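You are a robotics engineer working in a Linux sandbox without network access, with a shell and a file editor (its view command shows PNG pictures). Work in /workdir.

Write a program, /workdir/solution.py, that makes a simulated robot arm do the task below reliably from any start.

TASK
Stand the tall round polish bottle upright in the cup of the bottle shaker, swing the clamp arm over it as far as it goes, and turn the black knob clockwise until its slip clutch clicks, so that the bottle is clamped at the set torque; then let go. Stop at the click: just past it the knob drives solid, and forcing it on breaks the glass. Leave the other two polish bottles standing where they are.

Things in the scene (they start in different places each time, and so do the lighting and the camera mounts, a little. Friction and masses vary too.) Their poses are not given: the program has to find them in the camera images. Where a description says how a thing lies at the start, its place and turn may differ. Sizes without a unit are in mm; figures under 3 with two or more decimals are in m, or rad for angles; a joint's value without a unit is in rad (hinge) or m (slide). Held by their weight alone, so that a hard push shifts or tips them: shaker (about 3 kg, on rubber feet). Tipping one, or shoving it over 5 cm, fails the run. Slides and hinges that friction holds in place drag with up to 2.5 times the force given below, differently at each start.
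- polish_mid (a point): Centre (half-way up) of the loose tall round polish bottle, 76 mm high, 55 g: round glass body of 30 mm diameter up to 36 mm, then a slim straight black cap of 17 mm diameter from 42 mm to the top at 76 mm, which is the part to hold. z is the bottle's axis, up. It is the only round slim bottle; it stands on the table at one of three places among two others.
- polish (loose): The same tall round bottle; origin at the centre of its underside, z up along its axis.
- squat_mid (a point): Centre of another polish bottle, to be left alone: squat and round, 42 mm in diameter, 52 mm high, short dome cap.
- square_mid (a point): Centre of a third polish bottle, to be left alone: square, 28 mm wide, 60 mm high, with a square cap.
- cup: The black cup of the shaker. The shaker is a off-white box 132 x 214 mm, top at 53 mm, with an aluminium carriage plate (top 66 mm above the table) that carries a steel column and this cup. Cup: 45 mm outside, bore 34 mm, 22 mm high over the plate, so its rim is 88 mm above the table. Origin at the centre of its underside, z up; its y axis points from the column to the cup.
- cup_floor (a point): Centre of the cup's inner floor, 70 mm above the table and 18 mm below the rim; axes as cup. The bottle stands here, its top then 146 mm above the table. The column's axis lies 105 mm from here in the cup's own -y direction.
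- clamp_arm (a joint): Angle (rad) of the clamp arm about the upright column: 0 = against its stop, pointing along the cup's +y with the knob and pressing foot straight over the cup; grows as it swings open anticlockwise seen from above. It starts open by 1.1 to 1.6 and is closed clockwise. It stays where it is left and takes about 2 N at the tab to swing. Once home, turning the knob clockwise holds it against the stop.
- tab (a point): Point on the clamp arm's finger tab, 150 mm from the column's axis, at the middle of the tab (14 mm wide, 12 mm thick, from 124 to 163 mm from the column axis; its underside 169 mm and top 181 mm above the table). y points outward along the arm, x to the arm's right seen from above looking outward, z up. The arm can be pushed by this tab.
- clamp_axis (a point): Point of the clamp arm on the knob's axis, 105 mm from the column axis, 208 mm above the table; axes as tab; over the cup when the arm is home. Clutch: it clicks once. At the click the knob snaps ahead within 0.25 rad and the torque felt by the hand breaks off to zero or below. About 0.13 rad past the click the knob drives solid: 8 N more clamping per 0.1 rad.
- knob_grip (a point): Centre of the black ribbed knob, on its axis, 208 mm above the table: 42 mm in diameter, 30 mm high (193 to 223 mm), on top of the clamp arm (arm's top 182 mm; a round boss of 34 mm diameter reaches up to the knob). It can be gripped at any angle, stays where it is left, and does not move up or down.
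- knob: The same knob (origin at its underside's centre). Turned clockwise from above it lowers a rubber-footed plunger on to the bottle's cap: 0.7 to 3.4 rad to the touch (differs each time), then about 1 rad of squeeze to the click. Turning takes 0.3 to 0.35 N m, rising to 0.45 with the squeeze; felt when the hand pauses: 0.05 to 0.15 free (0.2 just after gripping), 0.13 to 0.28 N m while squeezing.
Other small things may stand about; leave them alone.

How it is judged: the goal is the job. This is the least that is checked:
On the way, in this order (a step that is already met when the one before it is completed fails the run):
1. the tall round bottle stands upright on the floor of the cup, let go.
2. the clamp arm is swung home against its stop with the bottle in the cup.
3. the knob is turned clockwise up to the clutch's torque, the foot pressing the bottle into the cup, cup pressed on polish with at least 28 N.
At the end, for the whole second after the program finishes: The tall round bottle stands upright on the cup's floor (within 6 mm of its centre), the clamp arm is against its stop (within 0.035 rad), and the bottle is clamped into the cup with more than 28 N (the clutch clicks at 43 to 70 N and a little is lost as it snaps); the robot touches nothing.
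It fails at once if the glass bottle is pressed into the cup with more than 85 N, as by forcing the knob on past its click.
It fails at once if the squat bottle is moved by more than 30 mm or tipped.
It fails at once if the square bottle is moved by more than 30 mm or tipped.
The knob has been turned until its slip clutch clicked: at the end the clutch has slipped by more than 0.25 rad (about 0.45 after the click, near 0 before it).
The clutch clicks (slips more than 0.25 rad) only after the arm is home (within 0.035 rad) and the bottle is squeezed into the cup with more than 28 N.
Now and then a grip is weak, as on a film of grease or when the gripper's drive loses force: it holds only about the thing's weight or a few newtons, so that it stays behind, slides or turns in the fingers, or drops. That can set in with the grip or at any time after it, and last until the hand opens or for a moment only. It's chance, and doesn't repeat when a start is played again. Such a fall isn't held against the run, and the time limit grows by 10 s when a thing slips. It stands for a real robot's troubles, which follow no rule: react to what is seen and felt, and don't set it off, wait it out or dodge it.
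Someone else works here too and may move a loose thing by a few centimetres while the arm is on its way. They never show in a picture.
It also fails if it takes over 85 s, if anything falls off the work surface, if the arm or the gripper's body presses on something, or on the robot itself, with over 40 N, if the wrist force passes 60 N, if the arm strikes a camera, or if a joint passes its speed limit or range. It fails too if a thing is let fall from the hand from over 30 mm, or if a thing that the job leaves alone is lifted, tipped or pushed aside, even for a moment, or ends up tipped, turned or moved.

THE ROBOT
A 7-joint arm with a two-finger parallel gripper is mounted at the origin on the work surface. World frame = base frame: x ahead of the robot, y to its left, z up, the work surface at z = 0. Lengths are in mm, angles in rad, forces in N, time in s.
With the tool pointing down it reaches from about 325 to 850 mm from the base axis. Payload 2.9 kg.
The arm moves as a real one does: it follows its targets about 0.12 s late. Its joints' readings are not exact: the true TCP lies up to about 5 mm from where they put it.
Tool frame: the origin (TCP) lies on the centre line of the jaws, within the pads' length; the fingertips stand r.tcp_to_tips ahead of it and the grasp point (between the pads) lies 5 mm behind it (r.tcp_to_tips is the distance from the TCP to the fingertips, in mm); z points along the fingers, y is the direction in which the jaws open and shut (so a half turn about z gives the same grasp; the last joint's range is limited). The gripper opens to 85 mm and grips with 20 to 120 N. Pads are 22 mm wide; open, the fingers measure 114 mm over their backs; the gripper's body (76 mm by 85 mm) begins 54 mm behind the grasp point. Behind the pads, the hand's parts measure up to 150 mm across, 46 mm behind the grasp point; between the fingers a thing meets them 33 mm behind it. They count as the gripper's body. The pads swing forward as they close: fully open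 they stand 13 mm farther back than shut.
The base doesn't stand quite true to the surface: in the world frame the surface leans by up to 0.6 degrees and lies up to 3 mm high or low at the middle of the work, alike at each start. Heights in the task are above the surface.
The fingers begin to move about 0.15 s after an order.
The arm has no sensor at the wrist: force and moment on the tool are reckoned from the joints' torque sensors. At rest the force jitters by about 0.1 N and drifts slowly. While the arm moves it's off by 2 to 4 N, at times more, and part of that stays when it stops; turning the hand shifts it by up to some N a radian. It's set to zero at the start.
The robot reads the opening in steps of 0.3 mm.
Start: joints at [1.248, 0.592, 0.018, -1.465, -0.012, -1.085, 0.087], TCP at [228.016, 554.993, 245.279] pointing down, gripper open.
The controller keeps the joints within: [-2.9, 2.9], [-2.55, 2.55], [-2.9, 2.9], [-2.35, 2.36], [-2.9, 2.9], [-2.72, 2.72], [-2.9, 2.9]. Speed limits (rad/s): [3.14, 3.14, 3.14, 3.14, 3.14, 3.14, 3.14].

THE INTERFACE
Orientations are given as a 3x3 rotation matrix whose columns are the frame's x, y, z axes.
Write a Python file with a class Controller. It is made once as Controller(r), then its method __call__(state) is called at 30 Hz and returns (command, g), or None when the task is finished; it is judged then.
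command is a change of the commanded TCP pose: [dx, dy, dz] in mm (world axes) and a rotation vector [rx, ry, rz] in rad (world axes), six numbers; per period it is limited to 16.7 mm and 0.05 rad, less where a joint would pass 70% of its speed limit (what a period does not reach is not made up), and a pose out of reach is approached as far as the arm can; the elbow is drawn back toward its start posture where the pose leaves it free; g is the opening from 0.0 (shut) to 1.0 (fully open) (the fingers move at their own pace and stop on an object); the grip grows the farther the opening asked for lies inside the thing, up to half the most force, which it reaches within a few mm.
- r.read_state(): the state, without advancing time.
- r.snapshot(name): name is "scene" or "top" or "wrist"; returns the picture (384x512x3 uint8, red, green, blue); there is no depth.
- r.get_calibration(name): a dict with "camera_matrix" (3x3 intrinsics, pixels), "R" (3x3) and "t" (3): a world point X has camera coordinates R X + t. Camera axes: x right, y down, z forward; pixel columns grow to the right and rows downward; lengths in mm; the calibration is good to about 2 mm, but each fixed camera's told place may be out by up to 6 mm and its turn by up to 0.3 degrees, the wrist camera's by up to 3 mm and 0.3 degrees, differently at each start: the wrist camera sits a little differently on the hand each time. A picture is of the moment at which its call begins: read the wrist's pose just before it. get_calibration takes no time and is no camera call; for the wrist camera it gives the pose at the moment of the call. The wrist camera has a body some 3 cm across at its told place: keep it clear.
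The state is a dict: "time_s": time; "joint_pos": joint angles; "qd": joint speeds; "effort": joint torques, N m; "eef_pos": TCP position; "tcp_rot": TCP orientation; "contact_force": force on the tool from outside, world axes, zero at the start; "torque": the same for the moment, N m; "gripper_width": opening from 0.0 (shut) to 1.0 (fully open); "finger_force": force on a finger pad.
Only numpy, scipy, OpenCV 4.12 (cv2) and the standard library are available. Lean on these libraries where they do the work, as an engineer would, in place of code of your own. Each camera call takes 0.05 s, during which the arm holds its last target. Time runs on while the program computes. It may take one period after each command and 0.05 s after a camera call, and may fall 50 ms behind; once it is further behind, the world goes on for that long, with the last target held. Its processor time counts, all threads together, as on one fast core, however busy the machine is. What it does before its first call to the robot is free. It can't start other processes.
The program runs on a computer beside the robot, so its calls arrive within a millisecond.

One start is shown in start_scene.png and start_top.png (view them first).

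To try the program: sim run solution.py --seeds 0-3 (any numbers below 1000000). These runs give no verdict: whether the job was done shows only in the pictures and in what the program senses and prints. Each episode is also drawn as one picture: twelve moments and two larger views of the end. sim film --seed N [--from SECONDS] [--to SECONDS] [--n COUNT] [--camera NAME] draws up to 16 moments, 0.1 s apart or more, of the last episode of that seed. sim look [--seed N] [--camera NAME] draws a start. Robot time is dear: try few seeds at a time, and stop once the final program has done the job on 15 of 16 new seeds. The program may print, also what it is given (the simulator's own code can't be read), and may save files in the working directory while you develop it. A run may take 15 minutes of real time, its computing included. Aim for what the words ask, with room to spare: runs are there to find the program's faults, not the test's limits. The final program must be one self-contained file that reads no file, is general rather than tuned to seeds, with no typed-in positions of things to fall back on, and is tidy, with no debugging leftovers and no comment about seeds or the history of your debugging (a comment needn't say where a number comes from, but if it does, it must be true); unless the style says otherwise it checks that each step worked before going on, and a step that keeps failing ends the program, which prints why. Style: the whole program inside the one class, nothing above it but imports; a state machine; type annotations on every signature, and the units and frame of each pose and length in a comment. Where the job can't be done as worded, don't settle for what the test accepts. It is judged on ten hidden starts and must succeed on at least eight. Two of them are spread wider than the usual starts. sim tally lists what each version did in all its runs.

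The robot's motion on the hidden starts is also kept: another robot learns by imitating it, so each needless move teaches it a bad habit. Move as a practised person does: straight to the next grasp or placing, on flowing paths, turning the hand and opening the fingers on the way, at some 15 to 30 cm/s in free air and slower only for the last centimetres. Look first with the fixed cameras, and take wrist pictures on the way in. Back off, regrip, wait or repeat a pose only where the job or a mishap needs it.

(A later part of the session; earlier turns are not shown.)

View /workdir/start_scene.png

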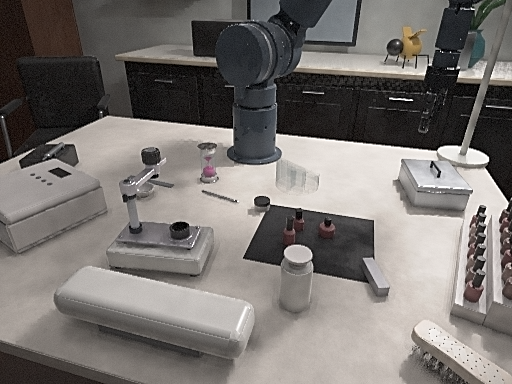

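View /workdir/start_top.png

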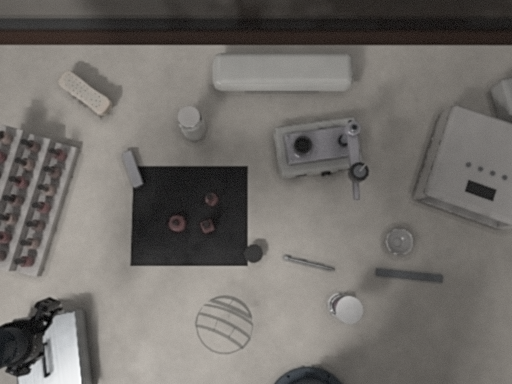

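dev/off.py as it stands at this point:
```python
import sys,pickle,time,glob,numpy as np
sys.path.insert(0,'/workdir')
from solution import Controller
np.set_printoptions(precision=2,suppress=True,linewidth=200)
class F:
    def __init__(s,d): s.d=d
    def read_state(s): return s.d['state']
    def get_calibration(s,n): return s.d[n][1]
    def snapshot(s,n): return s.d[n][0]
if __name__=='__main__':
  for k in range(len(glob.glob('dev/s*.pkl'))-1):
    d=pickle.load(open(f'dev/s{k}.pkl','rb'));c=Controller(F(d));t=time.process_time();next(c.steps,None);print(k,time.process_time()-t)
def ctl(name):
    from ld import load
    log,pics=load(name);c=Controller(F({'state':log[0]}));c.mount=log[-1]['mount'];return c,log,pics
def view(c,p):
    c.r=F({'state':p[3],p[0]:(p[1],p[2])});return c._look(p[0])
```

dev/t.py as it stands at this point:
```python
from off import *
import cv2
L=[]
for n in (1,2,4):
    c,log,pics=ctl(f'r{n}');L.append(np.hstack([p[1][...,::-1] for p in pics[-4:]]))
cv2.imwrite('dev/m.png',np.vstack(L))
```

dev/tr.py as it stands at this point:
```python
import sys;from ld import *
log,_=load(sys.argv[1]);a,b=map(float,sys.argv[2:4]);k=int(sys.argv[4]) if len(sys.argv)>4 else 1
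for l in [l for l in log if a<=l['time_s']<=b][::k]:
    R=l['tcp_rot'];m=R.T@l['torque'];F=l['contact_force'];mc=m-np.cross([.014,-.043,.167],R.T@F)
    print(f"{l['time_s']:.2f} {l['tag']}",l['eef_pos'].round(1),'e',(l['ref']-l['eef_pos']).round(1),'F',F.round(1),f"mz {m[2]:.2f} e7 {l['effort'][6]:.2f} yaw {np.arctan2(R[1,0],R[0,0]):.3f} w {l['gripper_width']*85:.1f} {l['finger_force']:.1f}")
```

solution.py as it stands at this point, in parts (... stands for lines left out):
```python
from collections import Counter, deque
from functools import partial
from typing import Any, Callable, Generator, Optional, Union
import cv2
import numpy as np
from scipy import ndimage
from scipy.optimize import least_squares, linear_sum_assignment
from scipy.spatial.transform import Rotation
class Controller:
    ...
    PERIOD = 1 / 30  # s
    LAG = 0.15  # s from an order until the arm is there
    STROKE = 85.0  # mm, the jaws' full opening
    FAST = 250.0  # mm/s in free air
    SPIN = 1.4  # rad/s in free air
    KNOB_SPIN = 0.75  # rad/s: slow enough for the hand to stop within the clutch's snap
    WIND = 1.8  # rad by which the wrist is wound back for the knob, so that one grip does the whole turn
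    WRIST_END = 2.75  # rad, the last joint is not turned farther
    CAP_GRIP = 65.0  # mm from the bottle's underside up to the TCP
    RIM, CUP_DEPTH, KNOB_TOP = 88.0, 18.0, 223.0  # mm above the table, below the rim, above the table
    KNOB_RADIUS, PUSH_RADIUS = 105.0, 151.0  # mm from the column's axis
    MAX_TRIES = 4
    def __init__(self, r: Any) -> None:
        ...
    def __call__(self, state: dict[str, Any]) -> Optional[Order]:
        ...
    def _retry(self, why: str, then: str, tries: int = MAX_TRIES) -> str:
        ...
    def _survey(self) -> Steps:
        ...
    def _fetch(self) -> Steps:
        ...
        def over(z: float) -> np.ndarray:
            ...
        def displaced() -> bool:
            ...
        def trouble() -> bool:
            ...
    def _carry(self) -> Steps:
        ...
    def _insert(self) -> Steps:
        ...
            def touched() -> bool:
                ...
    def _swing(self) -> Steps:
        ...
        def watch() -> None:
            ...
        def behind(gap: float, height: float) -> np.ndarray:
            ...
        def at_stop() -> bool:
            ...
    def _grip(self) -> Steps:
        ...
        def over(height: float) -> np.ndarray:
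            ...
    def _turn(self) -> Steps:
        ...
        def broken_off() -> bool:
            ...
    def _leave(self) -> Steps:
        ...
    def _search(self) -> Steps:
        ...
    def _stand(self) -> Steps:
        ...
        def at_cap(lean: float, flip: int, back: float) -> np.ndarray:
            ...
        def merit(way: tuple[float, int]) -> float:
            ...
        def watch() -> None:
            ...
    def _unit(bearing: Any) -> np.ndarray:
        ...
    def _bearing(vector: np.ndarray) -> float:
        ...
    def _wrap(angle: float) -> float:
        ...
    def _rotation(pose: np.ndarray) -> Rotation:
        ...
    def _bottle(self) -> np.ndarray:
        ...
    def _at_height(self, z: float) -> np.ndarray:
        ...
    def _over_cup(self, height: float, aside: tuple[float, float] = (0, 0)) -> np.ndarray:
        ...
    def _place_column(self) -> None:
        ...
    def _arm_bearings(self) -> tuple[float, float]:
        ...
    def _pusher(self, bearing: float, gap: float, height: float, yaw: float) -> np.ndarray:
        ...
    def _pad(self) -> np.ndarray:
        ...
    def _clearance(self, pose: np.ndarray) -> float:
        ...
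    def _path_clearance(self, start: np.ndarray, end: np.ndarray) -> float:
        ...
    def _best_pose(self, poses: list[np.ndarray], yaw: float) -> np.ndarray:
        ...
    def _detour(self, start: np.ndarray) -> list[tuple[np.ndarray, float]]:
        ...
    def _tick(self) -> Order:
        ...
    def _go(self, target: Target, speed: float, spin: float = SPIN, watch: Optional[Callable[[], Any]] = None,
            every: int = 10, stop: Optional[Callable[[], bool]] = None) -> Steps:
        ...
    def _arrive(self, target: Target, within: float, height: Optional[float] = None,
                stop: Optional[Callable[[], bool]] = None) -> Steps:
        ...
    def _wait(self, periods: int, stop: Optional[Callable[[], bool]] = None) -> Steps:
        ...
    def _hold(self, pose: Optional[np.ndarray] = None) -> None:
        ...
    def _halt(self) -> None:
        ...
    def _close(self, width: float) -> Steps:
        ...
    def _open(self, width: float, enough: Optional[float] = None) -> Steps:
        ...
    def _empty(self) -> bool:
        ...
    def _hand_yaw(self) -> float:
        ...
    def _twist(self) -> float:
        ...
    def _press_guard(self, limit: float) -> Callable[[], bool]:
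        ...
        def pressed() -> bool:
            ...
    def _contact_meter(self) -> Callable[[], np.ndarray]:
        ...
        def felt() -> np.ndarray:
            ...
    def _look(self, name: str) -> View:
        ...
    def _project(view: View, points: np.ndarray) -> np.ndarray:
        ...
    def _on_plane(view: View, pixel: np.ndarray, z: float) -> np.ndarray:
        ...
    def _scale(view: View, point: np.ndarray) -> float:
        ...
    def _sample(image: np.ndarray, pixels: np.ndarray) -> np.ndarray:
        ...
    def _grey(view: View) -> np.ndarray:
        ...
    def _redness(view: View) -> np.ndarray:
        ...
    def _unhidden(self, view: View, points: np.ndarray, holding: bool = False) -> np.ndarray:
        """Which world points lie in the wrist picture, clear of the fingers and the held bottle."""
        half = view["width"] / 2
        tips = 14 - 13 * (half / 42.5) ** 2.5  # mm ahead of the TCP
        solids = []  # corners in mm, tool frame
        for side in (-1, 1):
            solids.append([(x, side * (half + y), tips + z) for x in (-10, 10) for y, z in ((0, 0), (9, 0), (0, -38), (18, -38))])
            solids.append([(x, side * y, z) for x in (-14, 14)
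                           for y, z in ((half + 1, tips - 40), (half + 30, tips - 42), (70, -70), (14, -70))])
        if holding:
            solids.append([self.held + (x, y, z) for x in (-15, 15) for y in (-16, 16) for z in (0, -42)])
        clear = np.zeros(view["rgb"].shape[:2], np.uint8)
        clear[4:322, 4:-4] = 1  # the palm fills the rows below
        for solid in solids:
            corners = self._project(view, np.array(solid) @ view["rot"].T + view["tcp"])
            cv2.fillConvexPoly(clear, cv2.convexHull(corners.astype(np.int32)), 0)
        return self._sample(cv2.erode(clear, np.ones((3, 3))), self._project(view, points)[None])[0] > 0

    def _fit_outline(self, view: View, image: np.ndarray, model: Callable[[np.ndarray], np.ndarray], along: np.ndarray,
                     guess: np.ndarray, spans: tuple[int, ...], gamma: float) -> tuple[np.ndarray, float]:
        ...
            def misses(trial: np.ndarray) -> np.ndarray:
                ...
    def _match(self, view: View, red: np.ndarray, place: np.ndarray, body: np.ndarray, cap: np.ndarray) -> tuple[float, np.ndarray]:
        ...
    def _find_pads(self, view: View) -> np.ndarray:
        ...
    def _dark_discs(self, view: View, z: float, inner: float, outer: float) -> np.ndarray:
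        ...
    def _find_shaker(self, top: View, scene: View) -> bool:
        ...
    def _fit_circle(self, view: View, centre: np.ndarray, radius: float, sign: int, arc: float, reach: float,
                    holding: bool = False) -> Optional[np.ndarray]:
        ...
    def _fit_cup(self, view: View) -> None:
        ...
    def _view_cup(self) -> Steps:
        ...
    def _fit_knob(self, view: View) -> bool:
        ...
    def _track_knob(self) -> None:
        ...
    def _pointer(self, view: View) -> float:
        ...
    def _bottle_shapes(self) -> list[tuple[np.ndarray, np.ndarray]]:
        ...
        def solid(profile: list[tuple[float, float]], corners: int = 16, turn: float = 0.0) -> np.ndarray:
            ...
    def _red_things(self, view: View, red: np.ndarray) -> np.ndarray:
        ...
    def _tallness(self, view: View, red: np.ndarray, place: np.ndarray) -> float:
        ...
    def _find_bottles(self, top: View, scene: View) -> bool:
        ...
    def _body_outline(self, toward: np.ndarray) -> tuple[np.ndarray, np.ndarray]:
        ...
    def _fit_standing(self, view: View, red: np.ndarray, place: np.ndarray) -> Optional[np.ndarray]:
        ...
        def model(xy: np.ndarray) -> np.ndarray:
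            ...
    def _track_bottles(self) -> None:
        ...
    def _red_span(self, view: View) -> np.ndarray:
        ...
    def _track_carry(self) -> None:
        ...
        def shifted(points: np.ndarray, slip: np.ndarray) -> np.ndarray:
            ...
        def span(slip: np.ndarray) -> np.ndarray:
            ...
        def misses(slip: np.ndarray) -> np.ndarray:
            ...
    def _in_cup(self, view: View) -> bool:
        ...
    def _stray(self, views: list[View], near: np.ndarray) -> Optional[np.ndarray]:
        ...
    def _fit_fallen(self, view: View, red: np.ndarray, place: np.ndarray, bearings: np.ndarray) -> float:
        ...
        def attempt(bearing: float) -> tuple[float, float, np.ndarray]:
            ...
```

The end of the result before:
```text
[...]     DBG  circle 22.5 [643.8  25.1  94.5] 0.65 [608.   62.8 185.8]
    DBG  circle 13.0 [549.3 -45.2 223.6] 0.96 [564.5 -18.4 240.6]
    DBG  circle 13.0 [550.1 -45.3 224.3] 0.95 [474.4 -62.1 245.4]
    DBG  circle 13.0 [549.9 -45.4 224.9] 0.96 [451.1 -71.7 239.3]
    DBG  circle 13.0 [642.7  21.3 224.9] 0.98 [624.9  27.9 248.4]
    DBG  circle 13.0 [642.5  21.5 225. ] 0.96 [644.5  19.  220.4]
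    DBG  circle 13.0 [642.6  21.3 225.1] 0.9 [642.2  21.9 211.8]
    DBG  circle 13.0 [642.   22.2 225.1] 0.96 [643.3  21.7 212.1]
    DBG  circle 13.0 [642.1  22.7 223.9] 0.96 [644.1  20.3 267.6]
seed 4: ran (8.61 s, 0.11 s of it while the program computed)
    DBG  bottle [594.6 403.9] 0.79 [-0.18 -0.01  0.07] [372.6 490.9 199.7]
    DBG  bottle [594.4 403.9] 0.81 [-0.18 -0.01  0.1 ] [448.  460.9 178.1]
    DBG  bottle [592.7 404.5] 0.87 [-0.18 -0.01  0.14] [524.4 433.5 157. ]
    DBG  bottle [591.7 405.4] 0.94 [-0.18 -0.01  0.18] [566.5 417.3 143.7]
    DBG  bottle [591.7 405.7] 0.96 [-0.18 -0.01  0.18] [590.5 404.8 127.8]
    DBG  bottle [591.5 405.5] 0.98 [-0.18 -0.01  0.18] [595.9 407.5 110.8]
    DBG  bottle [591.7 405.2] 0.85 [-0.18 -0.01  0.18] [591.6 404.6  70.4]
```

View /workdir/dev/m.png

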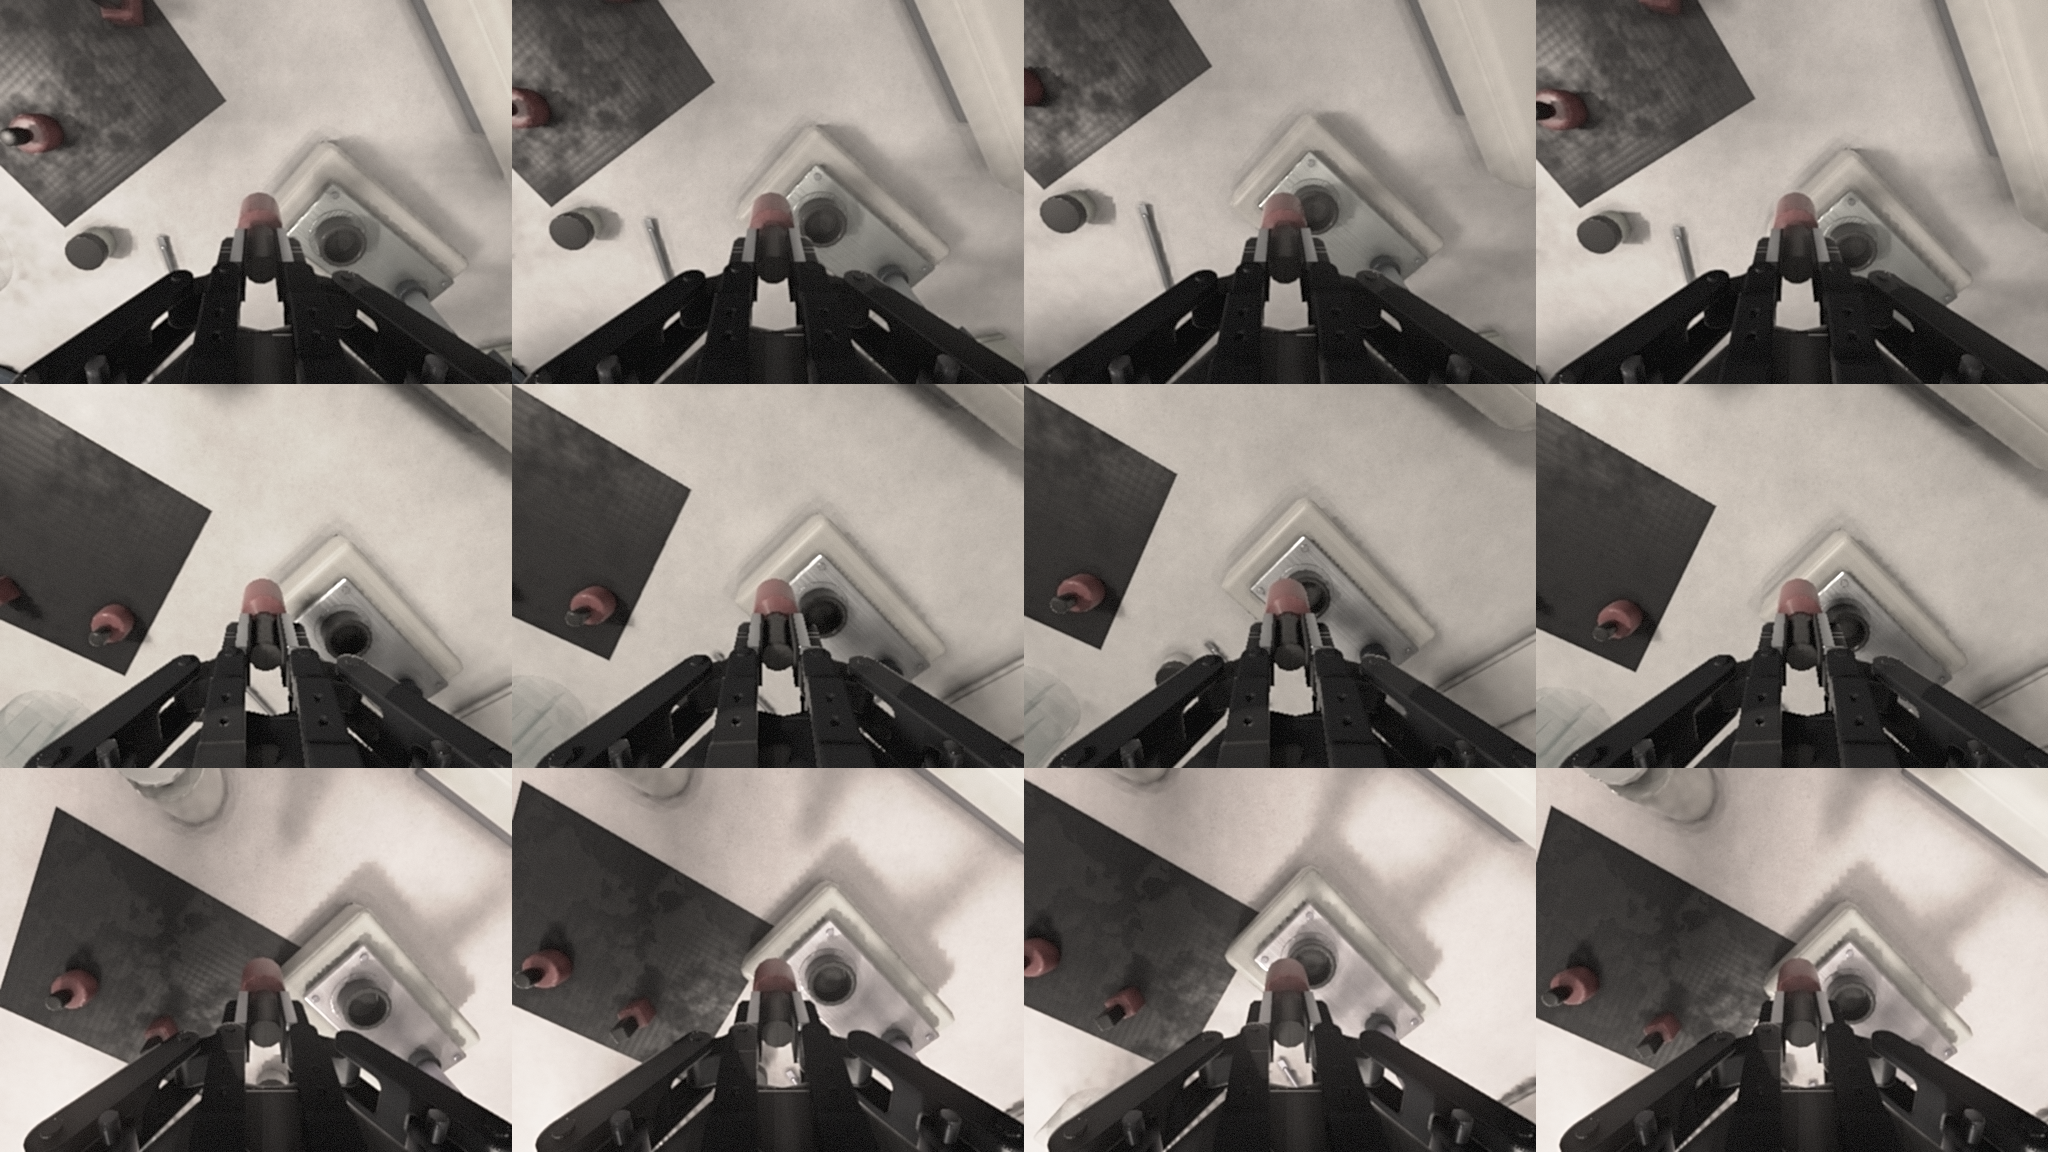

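```bash
cd /workdir; python3 - <<'E'
s=open('solution.py').read()
s=s.replace('''            solids.append([(x, side * (half + y), tips + z) for x in (-10, 10) for y, z in ((0, 0), (9, 0), (0, -38), (18, -38))])
            solids.append([(x, side * y, z) for x in (-14, 14)
                           for y, z in ((half + 1, tips - 40), (half + 30, tips - 42), (70, -70), (14, -70))])''','''            solids.append([(x, side * (half + y), tips + z) for x in (-10, 10) for y, z in ((0, 0), (8, 0), (0, -38), (12, -38))])
            solids.append([(x, side * y, z) for x in (-12, 7)
                           for y, z in ((half + 1, tips - 42), (half + 30, tips - 42), (70, -70), (14, -70))])''')
s=s.replace('''[self.held + (x, y, z) for x in (-15, 15) for y in (-16, 16) for z in (0, -42)]''','''self.held - self.shapes[0][0]''')
open('solution.py','w').write(s)
E
cat > dev/t.py <<'E'
from off import *
import cv2
L=[];Z=[]
for n,cup in ((0,(651,-76.5)),(1,(632,-15)),(2,(595,-25)),(3,(644,20)),(4,(610,100))):
    c,log,pics=ctl(f'r{n}');c.held=np.array([-.5,0,64]);P=[p for p in pics if p[0]=='wrist' and p[3]['finger_force']>40 and p[3]['gripper_width']<.3 and 35<np.linalg.norm(p[3]['eef_pos'][:2]-cup)<150][:3];row=[]
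    for p in P:
        v=view(c,p);f=c._fit_circle(v,np.r_[cup,87.],22.5,-1,4.,30,True)
        u=c._project(v,np.r_[cup,87.] if f is None else f);row.append(cv2.resize(cv2.getRectSubPix(p[1][...,::-1].copy(),(80,80),tuple(u)),None,fx=4,fy=4,interpolation=cv2.INTER_CUBIC))
    Z.append(np.vstack(row+[row[0]*0]*(3-len(row))));print()
    if n==4:
      for p in (P[0],pics[2],pics[7]):
        v=view(c,p);g=np.stack(np.meshgrid(np.arange(0,512,4.),np.arange(0,384,4.)),-1).reshape(-1,2);W=np.array([c._on_plane(v,q,0) for q in g]);m=c._unhidden(v,W,p is P[0]);im=p[1][...,::-1].copy()
        for q in g[~m].astype(int): im[q[1],q[0]]=(0,255,0)
        L.append(im)
cv2.imwrite('dev/m.png',np.vstack([np.hstack(Z),cv2.resize(np.hstack(L),(1600,400))]))
E
python3 dev/t.py
```

View /workdir/dev/m.png

```text
DBG  circle 22.5 [651.  -78.3  84.7] 1.0 [598.7  44.2 173.5]
DBG  circle 22.5 [651.1 -76.6  86.4] 1.0 [615.5   8.1 175.5]
DBG  circle 22.5 [651.  -76.5  86. ] 1.0 [629.6 -24.9 176.6]

DBG  circle 22.5 [632.8 -26.3  81. ] 0.85 [582.2 104.1 175.9]
DBG  circle 22.5 [632.5 -21.1  86.1] 0.98 [597.9  65.1 182.9]

DBG  circle 22.5 [600.5  -9.2 101.5] 0.44 [599.3  76.3 181.1]

Traceback (most recent call last):
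  File "/workdir/dev/t.py", line 9, in <module>
    Z.append(np.vstack(row+[row[0]*0]*(3-len(row))));print()
                            ~~~^^^
IndexError: list index out of range
```

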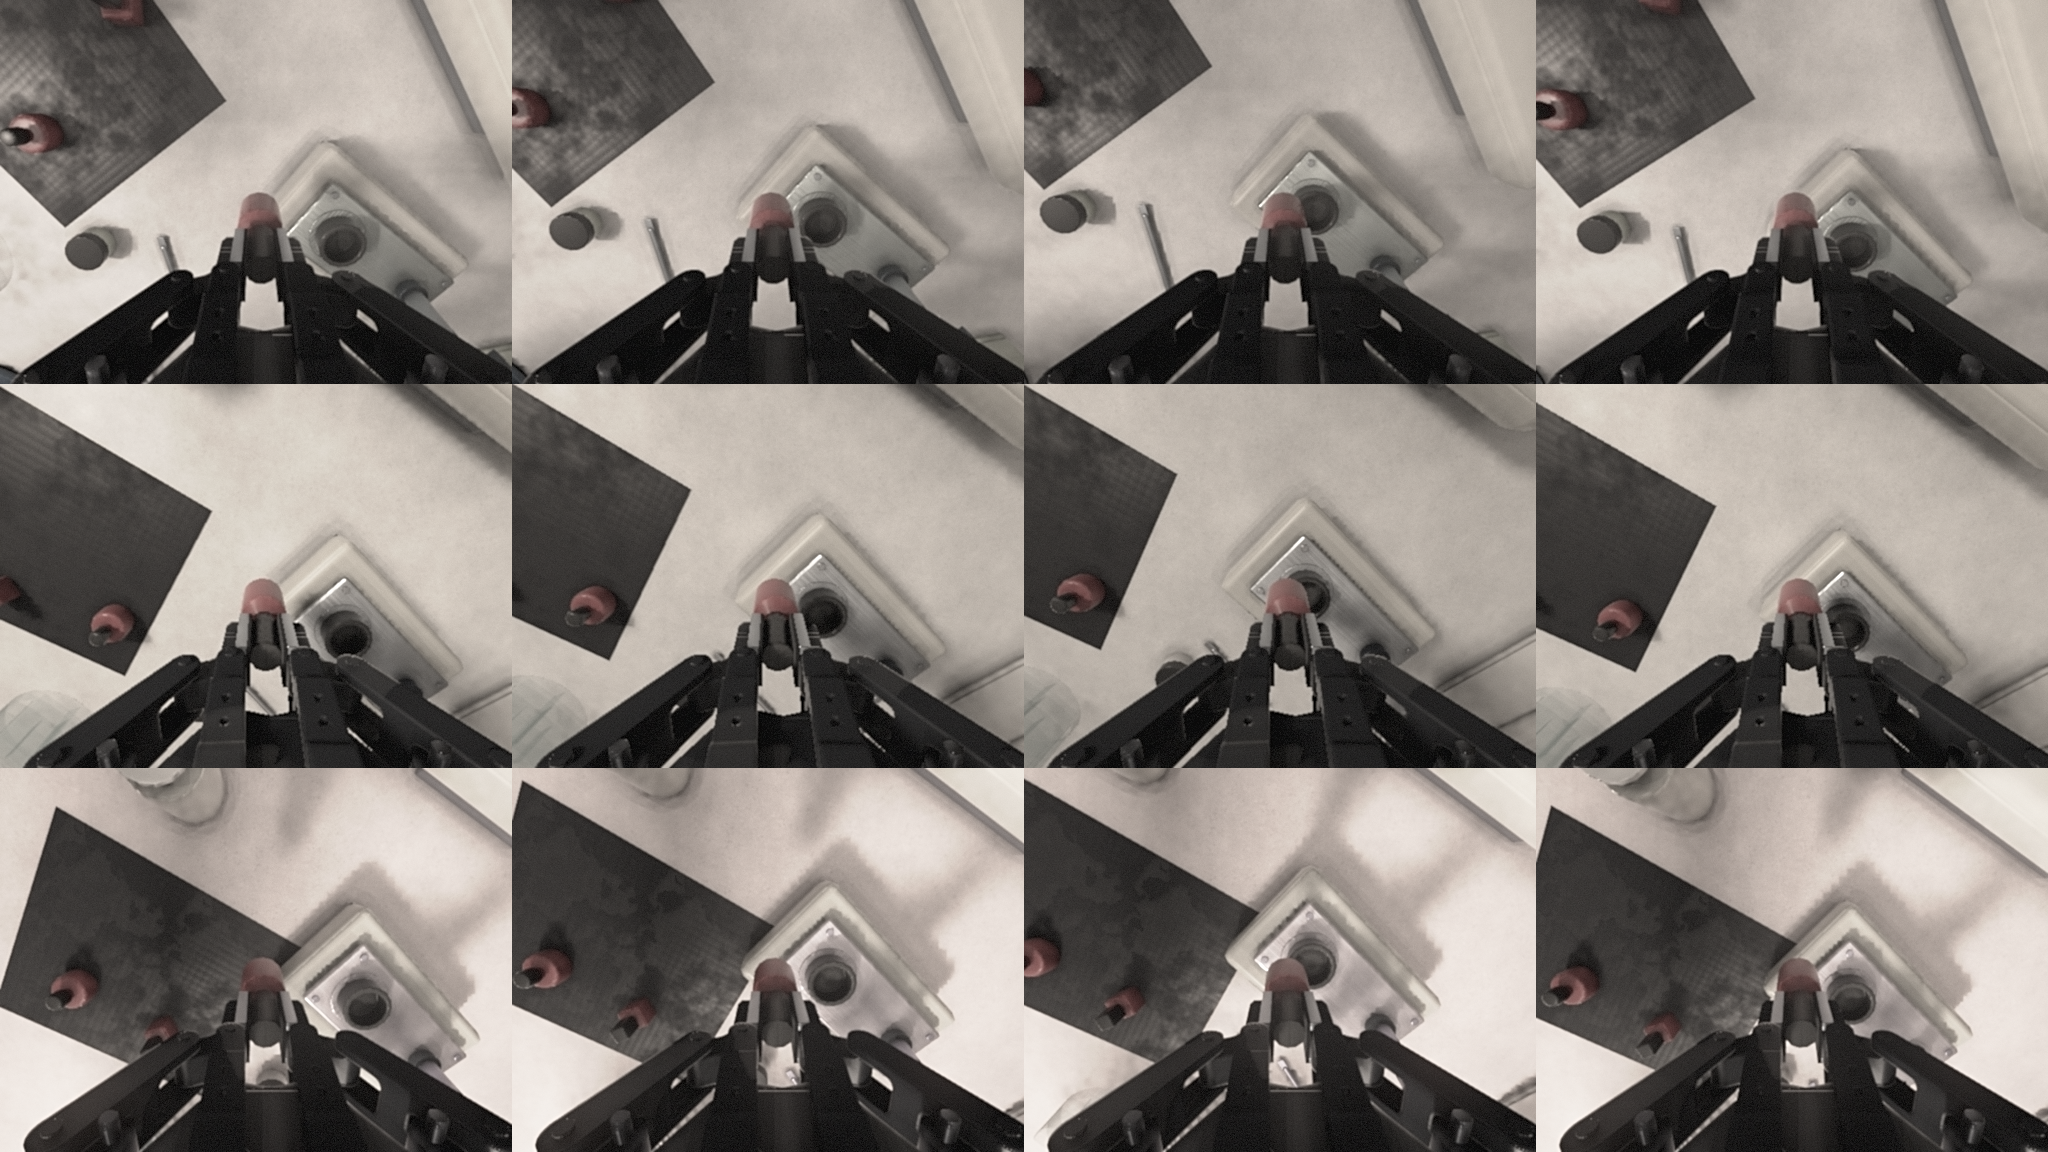

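```bash
cd /workdir; python3 dev/tr.py r3 2.4 8.6 6; sed -i "s/p\[3\]\['finger_force'\]>40/p[3]['finger_force']>5/" dev/t.py; python3 dev/t.py
```

View /workdir/dev/m.png

```text
2.42 fetch [328.6 420.6  64.1] e [1.2 0.2 0.9] F [ 0.2 -2.  -0.6] mz 0.09 e7 0.73 yaw 0.495 w 48.0 0.0
2.62 fetch [329.6 420.3  63.6] e [0.2 0.4 1.4] F [-1.  -0.4 -0.9] mz 0.01 e7 0.80 yaw 0.496 w 37.2 0.0
2.82 carry [330.3 420.6  63.6] e [-0.5  0.1  1.4] F [-0.8 -2.7 -2.1] mz 0.09 e7 0.76 yaw 0.498 w 15.1 58.4
3.07 carry [331.8 423.6  68.6] e [-2.  -2.9  7.1] F [-0.1 -0.8 -3.3] mz 0.04 e7 0.79 yaw 0.499 w 16.3 12.1
3.27 carry [328.6 419.7  84. ] e [ 1.2  0.9 27.7] F [-0.3 -1.2 -4.8] mz 0.04 e7 0.80 yaw 0.499 w 16.6 10.6
3.47 carry [325.6 415.8 120.8] e [ 9.4 -1.9 23.6] F [ 0.4 -0.6 -3.4] mz 0.04 e7 0.72 yaw 0.499 w 16.6 10.6
3.67 carry [336.4 408.4 149.9] e [ 24.  -27.1   3.8] F [-2.8 -0.1 -2.3] mz 0.01 e7 -0.99 yaw 0.519 w 16.6 10.6
3.87 carry [371.5 373.2 158.4] e [ 19.4 -31.3  -1.1] F [-0.4 -0.1 -2.5] mz 0.01 e7 -0.98 yaw 0.540 w 16.6 10.6
4.07 carry [402.5 330.9 161.5] e [ 19.  -28.4  -0.5] F [-1.6 -0.2 -1.5] mz -0.02 e7 -0.96 yaw 0.567 w 16.6 10.6
4.27 carry [432.3 291.2 164.6] e [ 19.8 -28.    0.1] F [-0.3 -0.3 -3.1] mz -0.00 e7 -0.98 yaw 0.599 w 16.6 10.6
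4.47 carry [457.1 248.1 165.2] e [ 25.6 -24.3   3.2] F [-1.  -0.1 -2.3] mz -0.01 e7 -0.94 yaw 0.630 w 16.6 10.6
4.67 carry [488.8 210.3 171.8] e [ 24.5 -25.9   0.2] F [-0.5 -0.2 -3. ] mz 0.01 e7 -0.94 yaw 0.661 w 16.6 10.6
4.87 carry [520.7 172.1 179.3] e [ 23.2 -27.1  -3.6] F [-0.3  0.7 -2.3] mz -0.01 e7 -0.92 yaw 0.693 w 16.6 10.6
5.07 carry [550.6 132.9 181.9] e [ 23.8 -27.3  -2.5] F [ 0.8 -0.5 -1. ] mz 0.02 e7 -0.96 yaw 0.725 w 16.6 10.6
5.32 carry [581.2  94.6 184.7] e [ 24.1 -28.2  -2. ] F [-0.6  1.1 -0.8] mz 0.04 e7 -0.97 yaw 0.760 w 16.6 10.6
5.62 carry [620.5  46.8 186. ] e [ 14.1 -15.5  -2.1] F [ 1.8 -1.5 -2.2] mz 0.00 e7 -0.87 yaw 0.794 w 16.6 10.6
5.87 insert [641.1  25.2 180. ] e [ 3.3 -5.6 -4.3] F [-0.3  0.1 -2.2] mz -0.01 e7 -0.81 yaw 0.817 w 16.6 10.6
6.07 insert [643.1  19.  169.8] e [ 1.4  0.5 -6.1] F [ 0.5 -0.6 -0.6] mz 0.03 e7 -0.84 yaw 0.822 w 16.6 10.6
6.27 insert [648.9  20.  162.7] e [-4.4 -0.5 -6.4] F [ 0.6 -0.7 -0.3] mz 0.02 e7 -0.90 yaw 0.823 w 16.6 10.6
6.47 insert [644.3  20.  153.9] e [ 0.2 -0.5  0.2] F [ 0.8 -0.6 -0.7] mz 0.05 e7 -1.00 yaw 0.825 w 16.6 10.6
6.67 insert [644.5  20.1 153.4] e [-0.  -0.6 -0.6] F [ 0.4 -0.   0.7] mz 0.01 e7 -1.03 yaw 0.826 w 16.6 10.6
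6.87 insert [644.3  19.9 150.8] e [ 0.2 -0.4 -1. ] F [-0.6 -0.7 -1.2] mz 0.02 e7 -1.02 yaw 0.826 w 16.6 10.6
7.07 insert [643.7  18.7 147.4] e [ 0.8  0.8 -0.8] F [-0.5 -1.4  0. ] mz 0.06 e7 -0.58 yaw 0.826 w 16.6 10.6
7.27 insert [644.1  18.9 144. ] e [ 0.4  0.6 -0.6] F [-1.1 -0.9 -0.3] mz 0.05 e7 0.46 yaw 0.826 w 16.6 10.6
7.47 insert [644.9  19.2 141.1] e [-0.4  0.3 -0.9] F [-3.   0.3 -0.7] mz 0.02 e7 0.83 yaw 0.824 w 16.6 10.6
7.67 insert [644.8  19.3 137.9] e [-0.3  0.2 -0.9] F [-0.7  1.2  1. ] mz 0.03 e7 0.77 yaw 0.823 w 16.6 9.9
7.87 insert [644.2  18.5 134.9] e [ 0.3  1.  -1.1] F [-1.8  1.7  1. ] mz 0.03 e7 0.81 yaw 0.821 w 16.6 11.0
8.07 insert [644.5  19.1 132.6] e [-0.3 -0.5  0.1] F [-5.7  0.3 12.7] mz 0.06 e7 0.72 yaw 0.823 w 15.4 58.7
8.27 swing [645.3  18.9 131.5] e [-1.1 -0.3  1.2] F [ 0.  -1.2 -1.1] mz 0.04 e7 0.42 yaw 0.822 w 31.1 0.0
8.47 swing [643.7  18.8 130.8] e [ 0.5 -0.1 15.2] F [-0.6 -1.2 -1.6] mz 0.03 e7 -0.89 yaw 0.826 w 60.5 0.0
DBG  circle 22.5 [651.  -78.3  84.7] 1.0 [598.7  44.2 173.5]
DBG  circle 22.5 [651.1 -76.6  86.4] 1.0 [615.5   8.1 175.5]
DBG  circle 22.5 [651.  -76.5  86. ] 1.0 [629.6 -24.9 176.6]

DBG  circle 22.5 [632.8 -26.3  81. ] 0.85 [582.2 104.1 175.9]
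DBG  circle 22.5 [632.5 -21.1  86.1] 0.98 [597.9  65.1 182.9]

DBG  circle 22.5 [600.5  -9.2 101.5] 0.44 [599.3  76.3 181.1]

DBG  circle 22.5 [644.3  19.3  85.5] 0.85 [555.7 126.4 182.4]
DBG  circle 22.5 [644.   20.6  86.7] 0.75 [581.2  94.6 184.7]
DBG  circle 22.5 [643.8  25.1  94.5] 0.69 [608.   62.8 185.8]

DBG  circle 22.5 [611.3  95.6  84.5] 0.98 [599.1 243.9 174.3]
DBG  circle 22.5 [611.6  96.5  85.2] 1.0 [601.1 204.1 178.3]
DBG  circle 22.5 [612.4  98.3  87.7] 0.96 [603.2 154.5 182.3]
```

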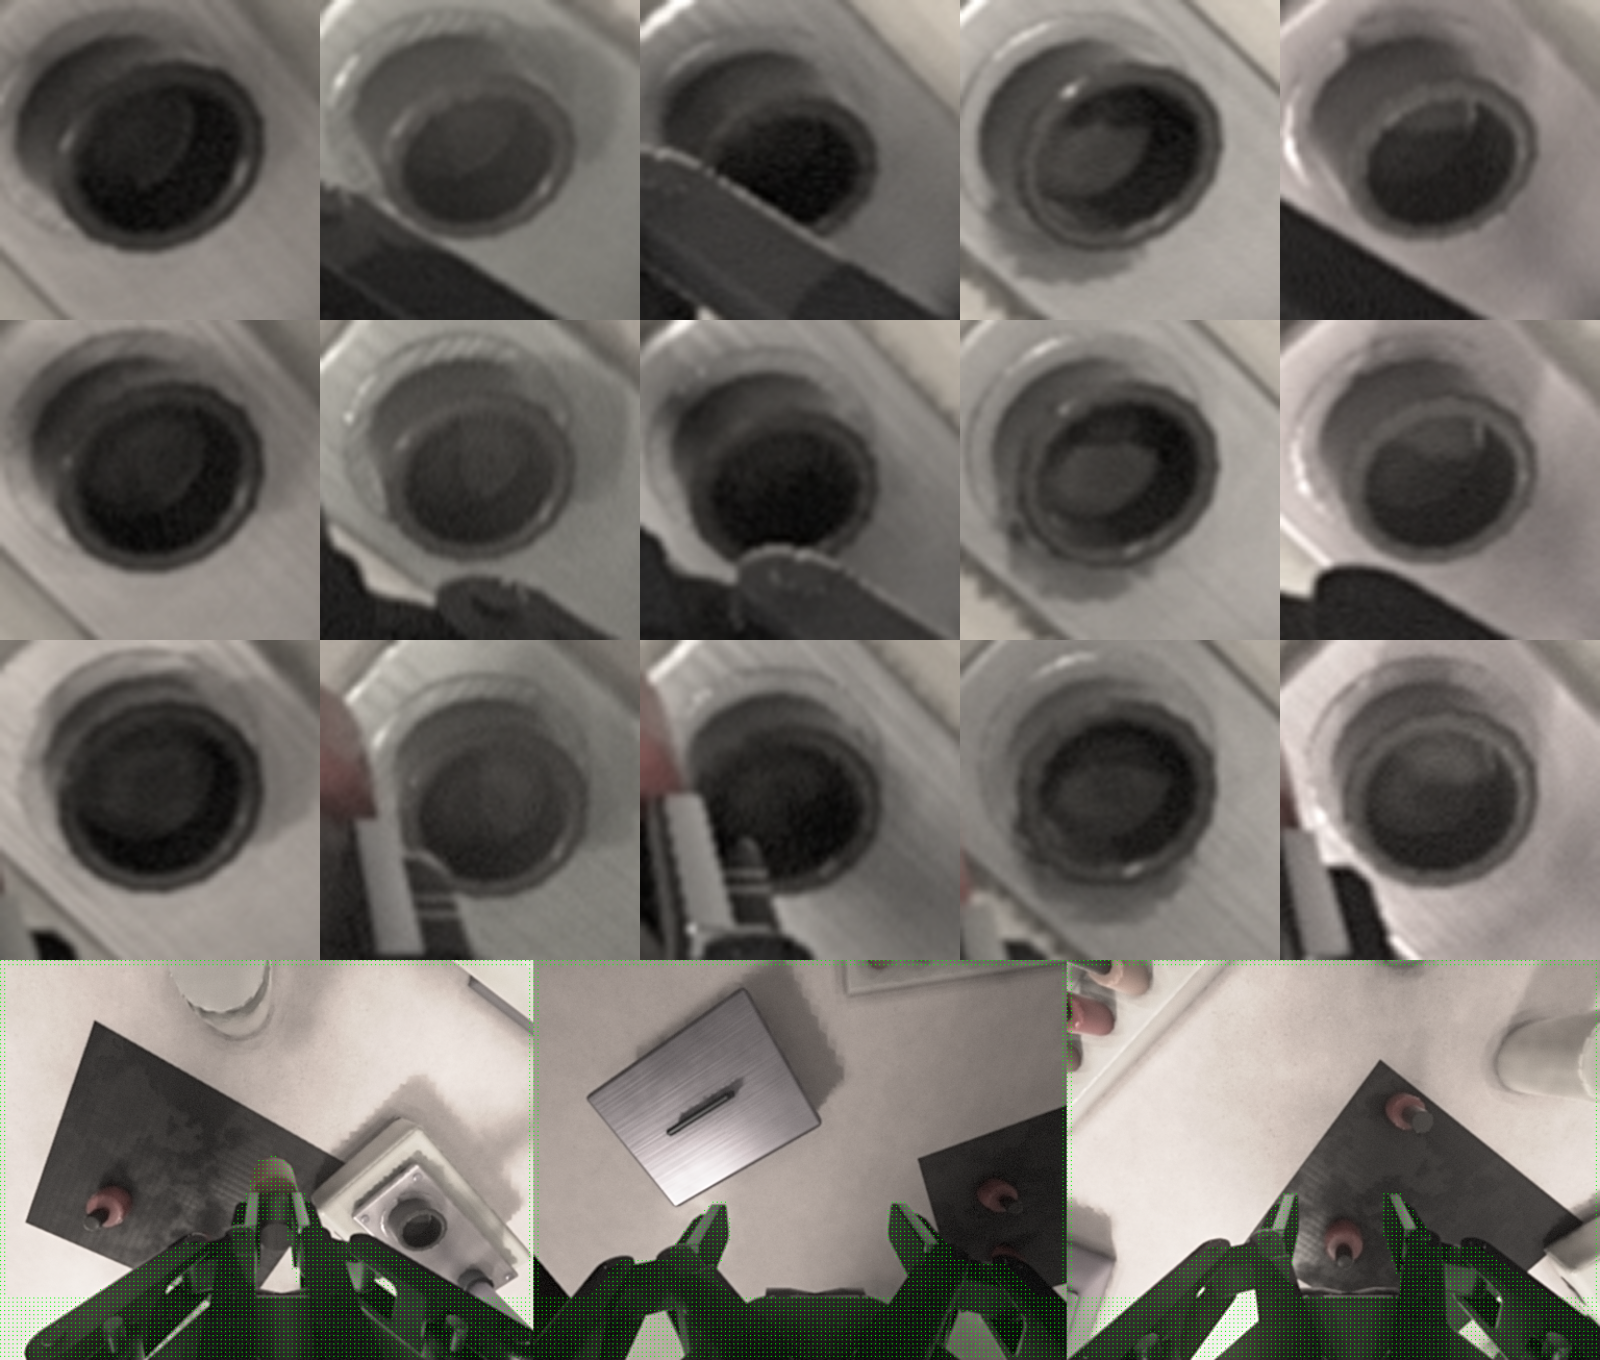

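```bash
cd /workdir; python3 dev/tr.py r3 15 20 3 | cut -c1-150; cat > dev/t.py <<'E'
from off import *
import cv2
c,log,pics=ctl('r3');L=[]
for p in pics[-4:]:
    c.knob=np.array([642.5,21.5,225]);v=view(c,p);print(p[3]['time_s'],c._pointer(v),v['rot'].T@(c.knob-v['tcp']));L.append(cv2.resize(p[1][200:330,200:330,::-1],None,fx=3,fy=3,interpolation=cv2.INTER_CUBIC))
cv2.imwrite('dev/m.png',np.hstack(L))
E
python3 dev/t.py
```

View /workdir/dev/m.png

```text
15.02 turn [642.3  22.  211.5] e [ 0.2 -0.5  0.5] F [-1.8 -1.6 -2. ] mz -0.06 e7 0.47 yaw 1.829 w 41.6 0.0
15.17 turn [642.3  22.  211.8] e [ 0.2 -0.5  0.2] F [-1.  -0.5  3.6] mz -0.08 e7 -0.01 yaw 1.829 w 39.2 60.6
15.27 turn [642.3  21.9 211.8] e [ 0.2 -0.5  0.3] F [-1. -0.  5.] mz -0.09 e7 0.30 yaw 1.829 w 39.2 60.6
15.37 turn [642.2  21.9 211.8] e [ 0.3 -0.5  0.2] F [0.9 0.5 4.7] mz -0.11 e7 1.04 yaw 1.822 w 39.2 60.6
15.47 turn [641.9  21.9 211.9] e [ 0.6 -0.5  0.1] F [ 6.7  0.2 -3.6] mz -0.25 e7 1.29 yaw 1.792 w 39.2 60.3
15.57 turn [641.7  21.9 212. ] e [ 0.8 -0.5  0.1] F [ 4.8 -0.5 -3. ] mz -0.31 e7 1.38 yaw 1.736 w 39.2 60.5
15.67 turn [642.4  21.9 211.8] e [ 0.1 -0.5  0.3] F [-0.8  2.3  6.6] mz -0.26 e7 1.28 yaw 1.666 w 39.2 61.3
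15.77 turn [642.8  22.  211.7] e [-0.3 -0.5  0.3] F [-7.8  2.2  9.6] mz -0.29 e7 1.34 yaw 1.591 w 39.2 61.7
15.87 turn [642.7  22.  211.8] e [-0.2 -0.5  0.2] F [-6.2  1.1  3.6] mz -0.36 e7 1.40 yaw 1.517 w 39.2 61.5
15.97 turn [642.6  22.  211.9] e [-0.1 -0.6  0.1] F [-2.4  0.1  0.5] mz -0.28 e7 1.32 yaw 1.442 w 39.2 61.1
16.07 turn [642.6  22.  212. ] e [-0.1 -0.6  0.1] F [-2.6 -0.  -3.6] mz -0.31 e7 1.34 yaw 1.367 w 39.2 60.9
16.17 turn [642.7  22.  212. ] e [-0.1 -0.6  0.1] F [-2.6  1.3 -0.3] mz -0.32 e7 1.37 yaw 1.292 w 39.2 60.9
16.27 turn [642.7  22.  212. ] e [-0.2 -0.6  0.1] F [-3.   1.6 -0.4] mz -0.34 e7 1.38 yaw 1.217 w 39.2 60.9
16.37 turn [642.7  22.  212. ] e [-0.2 -0.6  0.1] F [-2.9 -0.  -1.2] mz -0.30 e7 1.35 yaw 1.142 w 39.2 60.8
16.47 turn [642.7  22.  212. ] e [-0.2 -0.6  0.1] F [-2.6  0.3 -1.8] mz -0.31 e7 1.33 yaw 1.067 w 39.2 60.8
16.57 turn [642.8  22.  212. ] e [-0.2 -0.6  0.1] F [-1.7  0.4 -1.9] mz -0.27 e7 1.31 yaw 0.992 w 39.2 60.8
16.67 turn [642.8  22.  212. ] e [-0.3 -0.6  0.1] F [-3.6 -0.2 -1.5] mz -0.31 e7 1.36 yaw 0.917 w 39.2 60.8
16.77 turn [642.8  22.  212. ] e [-0.3 -0.6  0.1] F [-3.5  0.2 -1.4] mz -0.31 e7 1.35 yaw 0.842 w 39.2 60.8
16.87 turn [642.8  22.  212. ] e [-0.3 -0.6  0. ] F [-2.4  0.9 -0.8] mz -0.31 e7 1.34 yaw 0.767 w 39.2 60.8
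16.97 turn [642.9  22.  212. ] e [-0.3 -0.6  0. ] F [-1.6  2.  -0.7] mz -0.34 e7 1.35 yaw 0.691 w 39.2 60.8
17.07 turn [642.9  22.  212. ] e [-0.4 -0.6  0. ] F [-0.5  0.2 -1.6] mz -0.25 e7 1.30 yaw 0.616 w 39.2 60.7
17.17 turn [642.9  22.  212. ] e [-0.4 -0.6  0. ] F [-0.6  0.8 -2.5] mz -0.28 e7 1.33 yaw 0.541 w 39.2 60.7
17.27 turn [643.  22. 212.] e [-0.4 -0.6  0. ] F [-1.  -0.3 -1.4] mz -0.25 e7 1.29 yaw 0.466 w 39.2 60.7
17.37 turn [643.  22. 212.] e [-0.5 -0.6  0. ] F [-2.3  0.7 -0.5] mz -0.30 e7 1.32 yaw 0.391 w 39.2 60.8
17.47 turn [643.  22. 212.] e [-0.5 -0.6  0. ] F [-1.2 -0.2 -2.1] mz -0.25 e7 1.30 yaw 0.316 w 39.2 60.7
17.57 turn [643.  22. 212.] e [-0.5 -0.6  0. ] F [-0.8  0.2 -1.7] mz -0.27 e7 1.28 yaw 0.241 w 39.2 60.7
17.67 turn [643.1  22.  212. ] e [-0.6 -0.5  0. ] F [-0.9 -0.6 -1. ] mz -0.25 e7 1.29 yaw 0.166 w 39.2 60.7
17.77 turn [643.1  22.  212. ] e [-0.6 -0.5  0. ] F [-0.3  0.2 -2.2] mz -0.27 e7 1.33 yaw 0.091 w 39.2 60.7
17.87 turn [643.1  22.  212. ] e [-0.6 -0.5  0. ] F [-1.3  0.7 -1.9] mz -0.28 e7 1.35 yaw 0.016 w 39.2 60.7
17.97 turn [643.2  22.  212. ] e [-0.6 -0.5  0. ] F [-1.5 -1.2 -0.7] mz -0.22 e7 1.25 yaw -0.059 w 39.2 60.7
18.07 turn [643.2  21.9 212. ] e [-0.7 -0.5  0. ] F [-0.7 -1.2 -2.2] mz -0.23 e7 1.30 yaw -0.134 w 39.2 60.7
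18.17 turn [643.2  21.9 212. ] e [-0.7 -0.5  0. ] F [ 0.3 -1.3 -1.8] mz -0.24 e7 1.27 yaw -0.209 w 39.2 60.7
18.27 turn [643.2  21.9 212. ] e [-0.7 -0.4  0. ] F [ 0.1 -0.2 -1.7] mz -0.28 e7 1.33 yaw -0.284 w 39.2 60.6
18.37 turn [643.3  21.9 212. ] e [-0.7 -0.4  0. ] F [-0.2 -0.9 -1.9] mz -0.27 e7 1.31 yaw -0.359 w 39.2 60.6
18.47 turn [643.3  21.8 212. ] e [-0.8 -0.4  0. ] F [-1.4 -0.7 -2.3] mz -0.24 e7 1.29 yaw -0.434 w 39.2 60.7
18.57 turn [643.3  21.8 212. ] e [-0.8 -0.3 -0. ] F [-1.4 -0.5 -0.9] mz -0.26 e7 1.31 yaw -0.509 w 39.2 60.7
18.67 turn [643.3  21.8 212.1] e [-0.8 -0.3 -0. ] F [-3.4  0.7 -1.3] mz -0.28 e7 1.31 yaw -0.584 w 39.2 60.7
18.77 turn [643.3  21.7 212.1] e [-0.8 -0.3 -0.1] F [-1.3 -0.4 -1.5] mz -0.36 e7 1.41 yaw -0.659 w 39.2 60.7
18.87 turn [643.3  21.7 212.2] e [-0.8 -0.2 -0.1] F [-2.2 -1.3 -0.9] mz -0.32 e7 1.38 yaw -0.733 w 39.2 60.6
18.97 turn [643.3  21.7 212.2] e [-0.8 -0.2 -0.1] F [-1.8 -1.5 -0.7] mz -0.36 e7 1.42 yaw -0.808 w 39.2 60.6
19.07 turn [643.3  21.6 212.2] e [-0.8 -0.2 -0.2] F [-0.8 -1.9 -0.6] mz -0.41 e7 1.47 yaw -0.883 w 39.2 60.7
19.17 turn [643.3  21.6 212.2] e [-0.8 -0.1 -0.2] F [-0.5 -3.2 -1.7] mz -0.22 e7 1.25 yaw -0.960 w 39.2 60.7
19.27 turn [643.3  21.5 212.2] e [-0.8 -0.1 -0.2] F [-1.6 -2.6  0.8] mz 0.17 e7 0.75 yaw -1.038 w 39.2 60.7
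19.37 turn [643.3  21.5 212.2] e [-0.8 -0.  -0.2] F [-2.1 -1.3 -0.5] mz 0.33 e7 0.45 yaw -1.086 w 39.2 60.7
19.47 turn [643.3  21.7 212.1] e [-0.  0.  0.] F [-1.2 -6.   2.7] mz 0.29 e7 0.54 yaw -1.098 w 39.2 60.9
19.62 turn [643.7  21.9 211.7] e [-0.4 -0.2  0.4] F [-5.9 -8.1 20.6] mz 0.28 e7 0.54 yaw -1.096 w 39.2 62.9
19.72 turn [643.8  23.4 210.5] e [-0.4 -1.7  1.6] F [-5.3 -3.4 -0.4] mz 0.10 e7 0.75 yaw -1.094 w 45.0 0.1
19.82 leave [644.3  26.3 210.3] e [-1.  -4.6  2. ] F [ 0.  -1.1 -1.8] mz 0.03 e7 0.80 yaw -1.090 w 59.9 0.0
19.92 leave [643.4  22.5 212.6] e [-0.1 -0.8  2.7] F [-1.  -0.1 -1.9] mz 0.03 e7 0.82 yaw -1.092 w 61.9 0.0
DBG  circle 13.0 [642.5  21.5 225.1] 0.96 [644.5  19.  220.4]
14.4333 2.0787906283293855 [ 2.93 -1.31 -4.68]
DBG  circle 13.0 [642.6  21.3 225. ] 0.85 [642.2  21.9 211.8]
15.0833 2.08035506587532 [ -0.74   0.16 -13.15]
DBG  circle 13.0 [642.   22.3 225.1] 0.96 [643.3  21.7 212.1]
19.4667 2.1280618569479657 [ -1.07   0.86 -12.94]
DBG  circle 13.0 [642.1  22.6 224.1] 0.96 [644.1  20.3 267.6]
20.45 2.0036182075784628 [-2.99  0.81 43.44]
```

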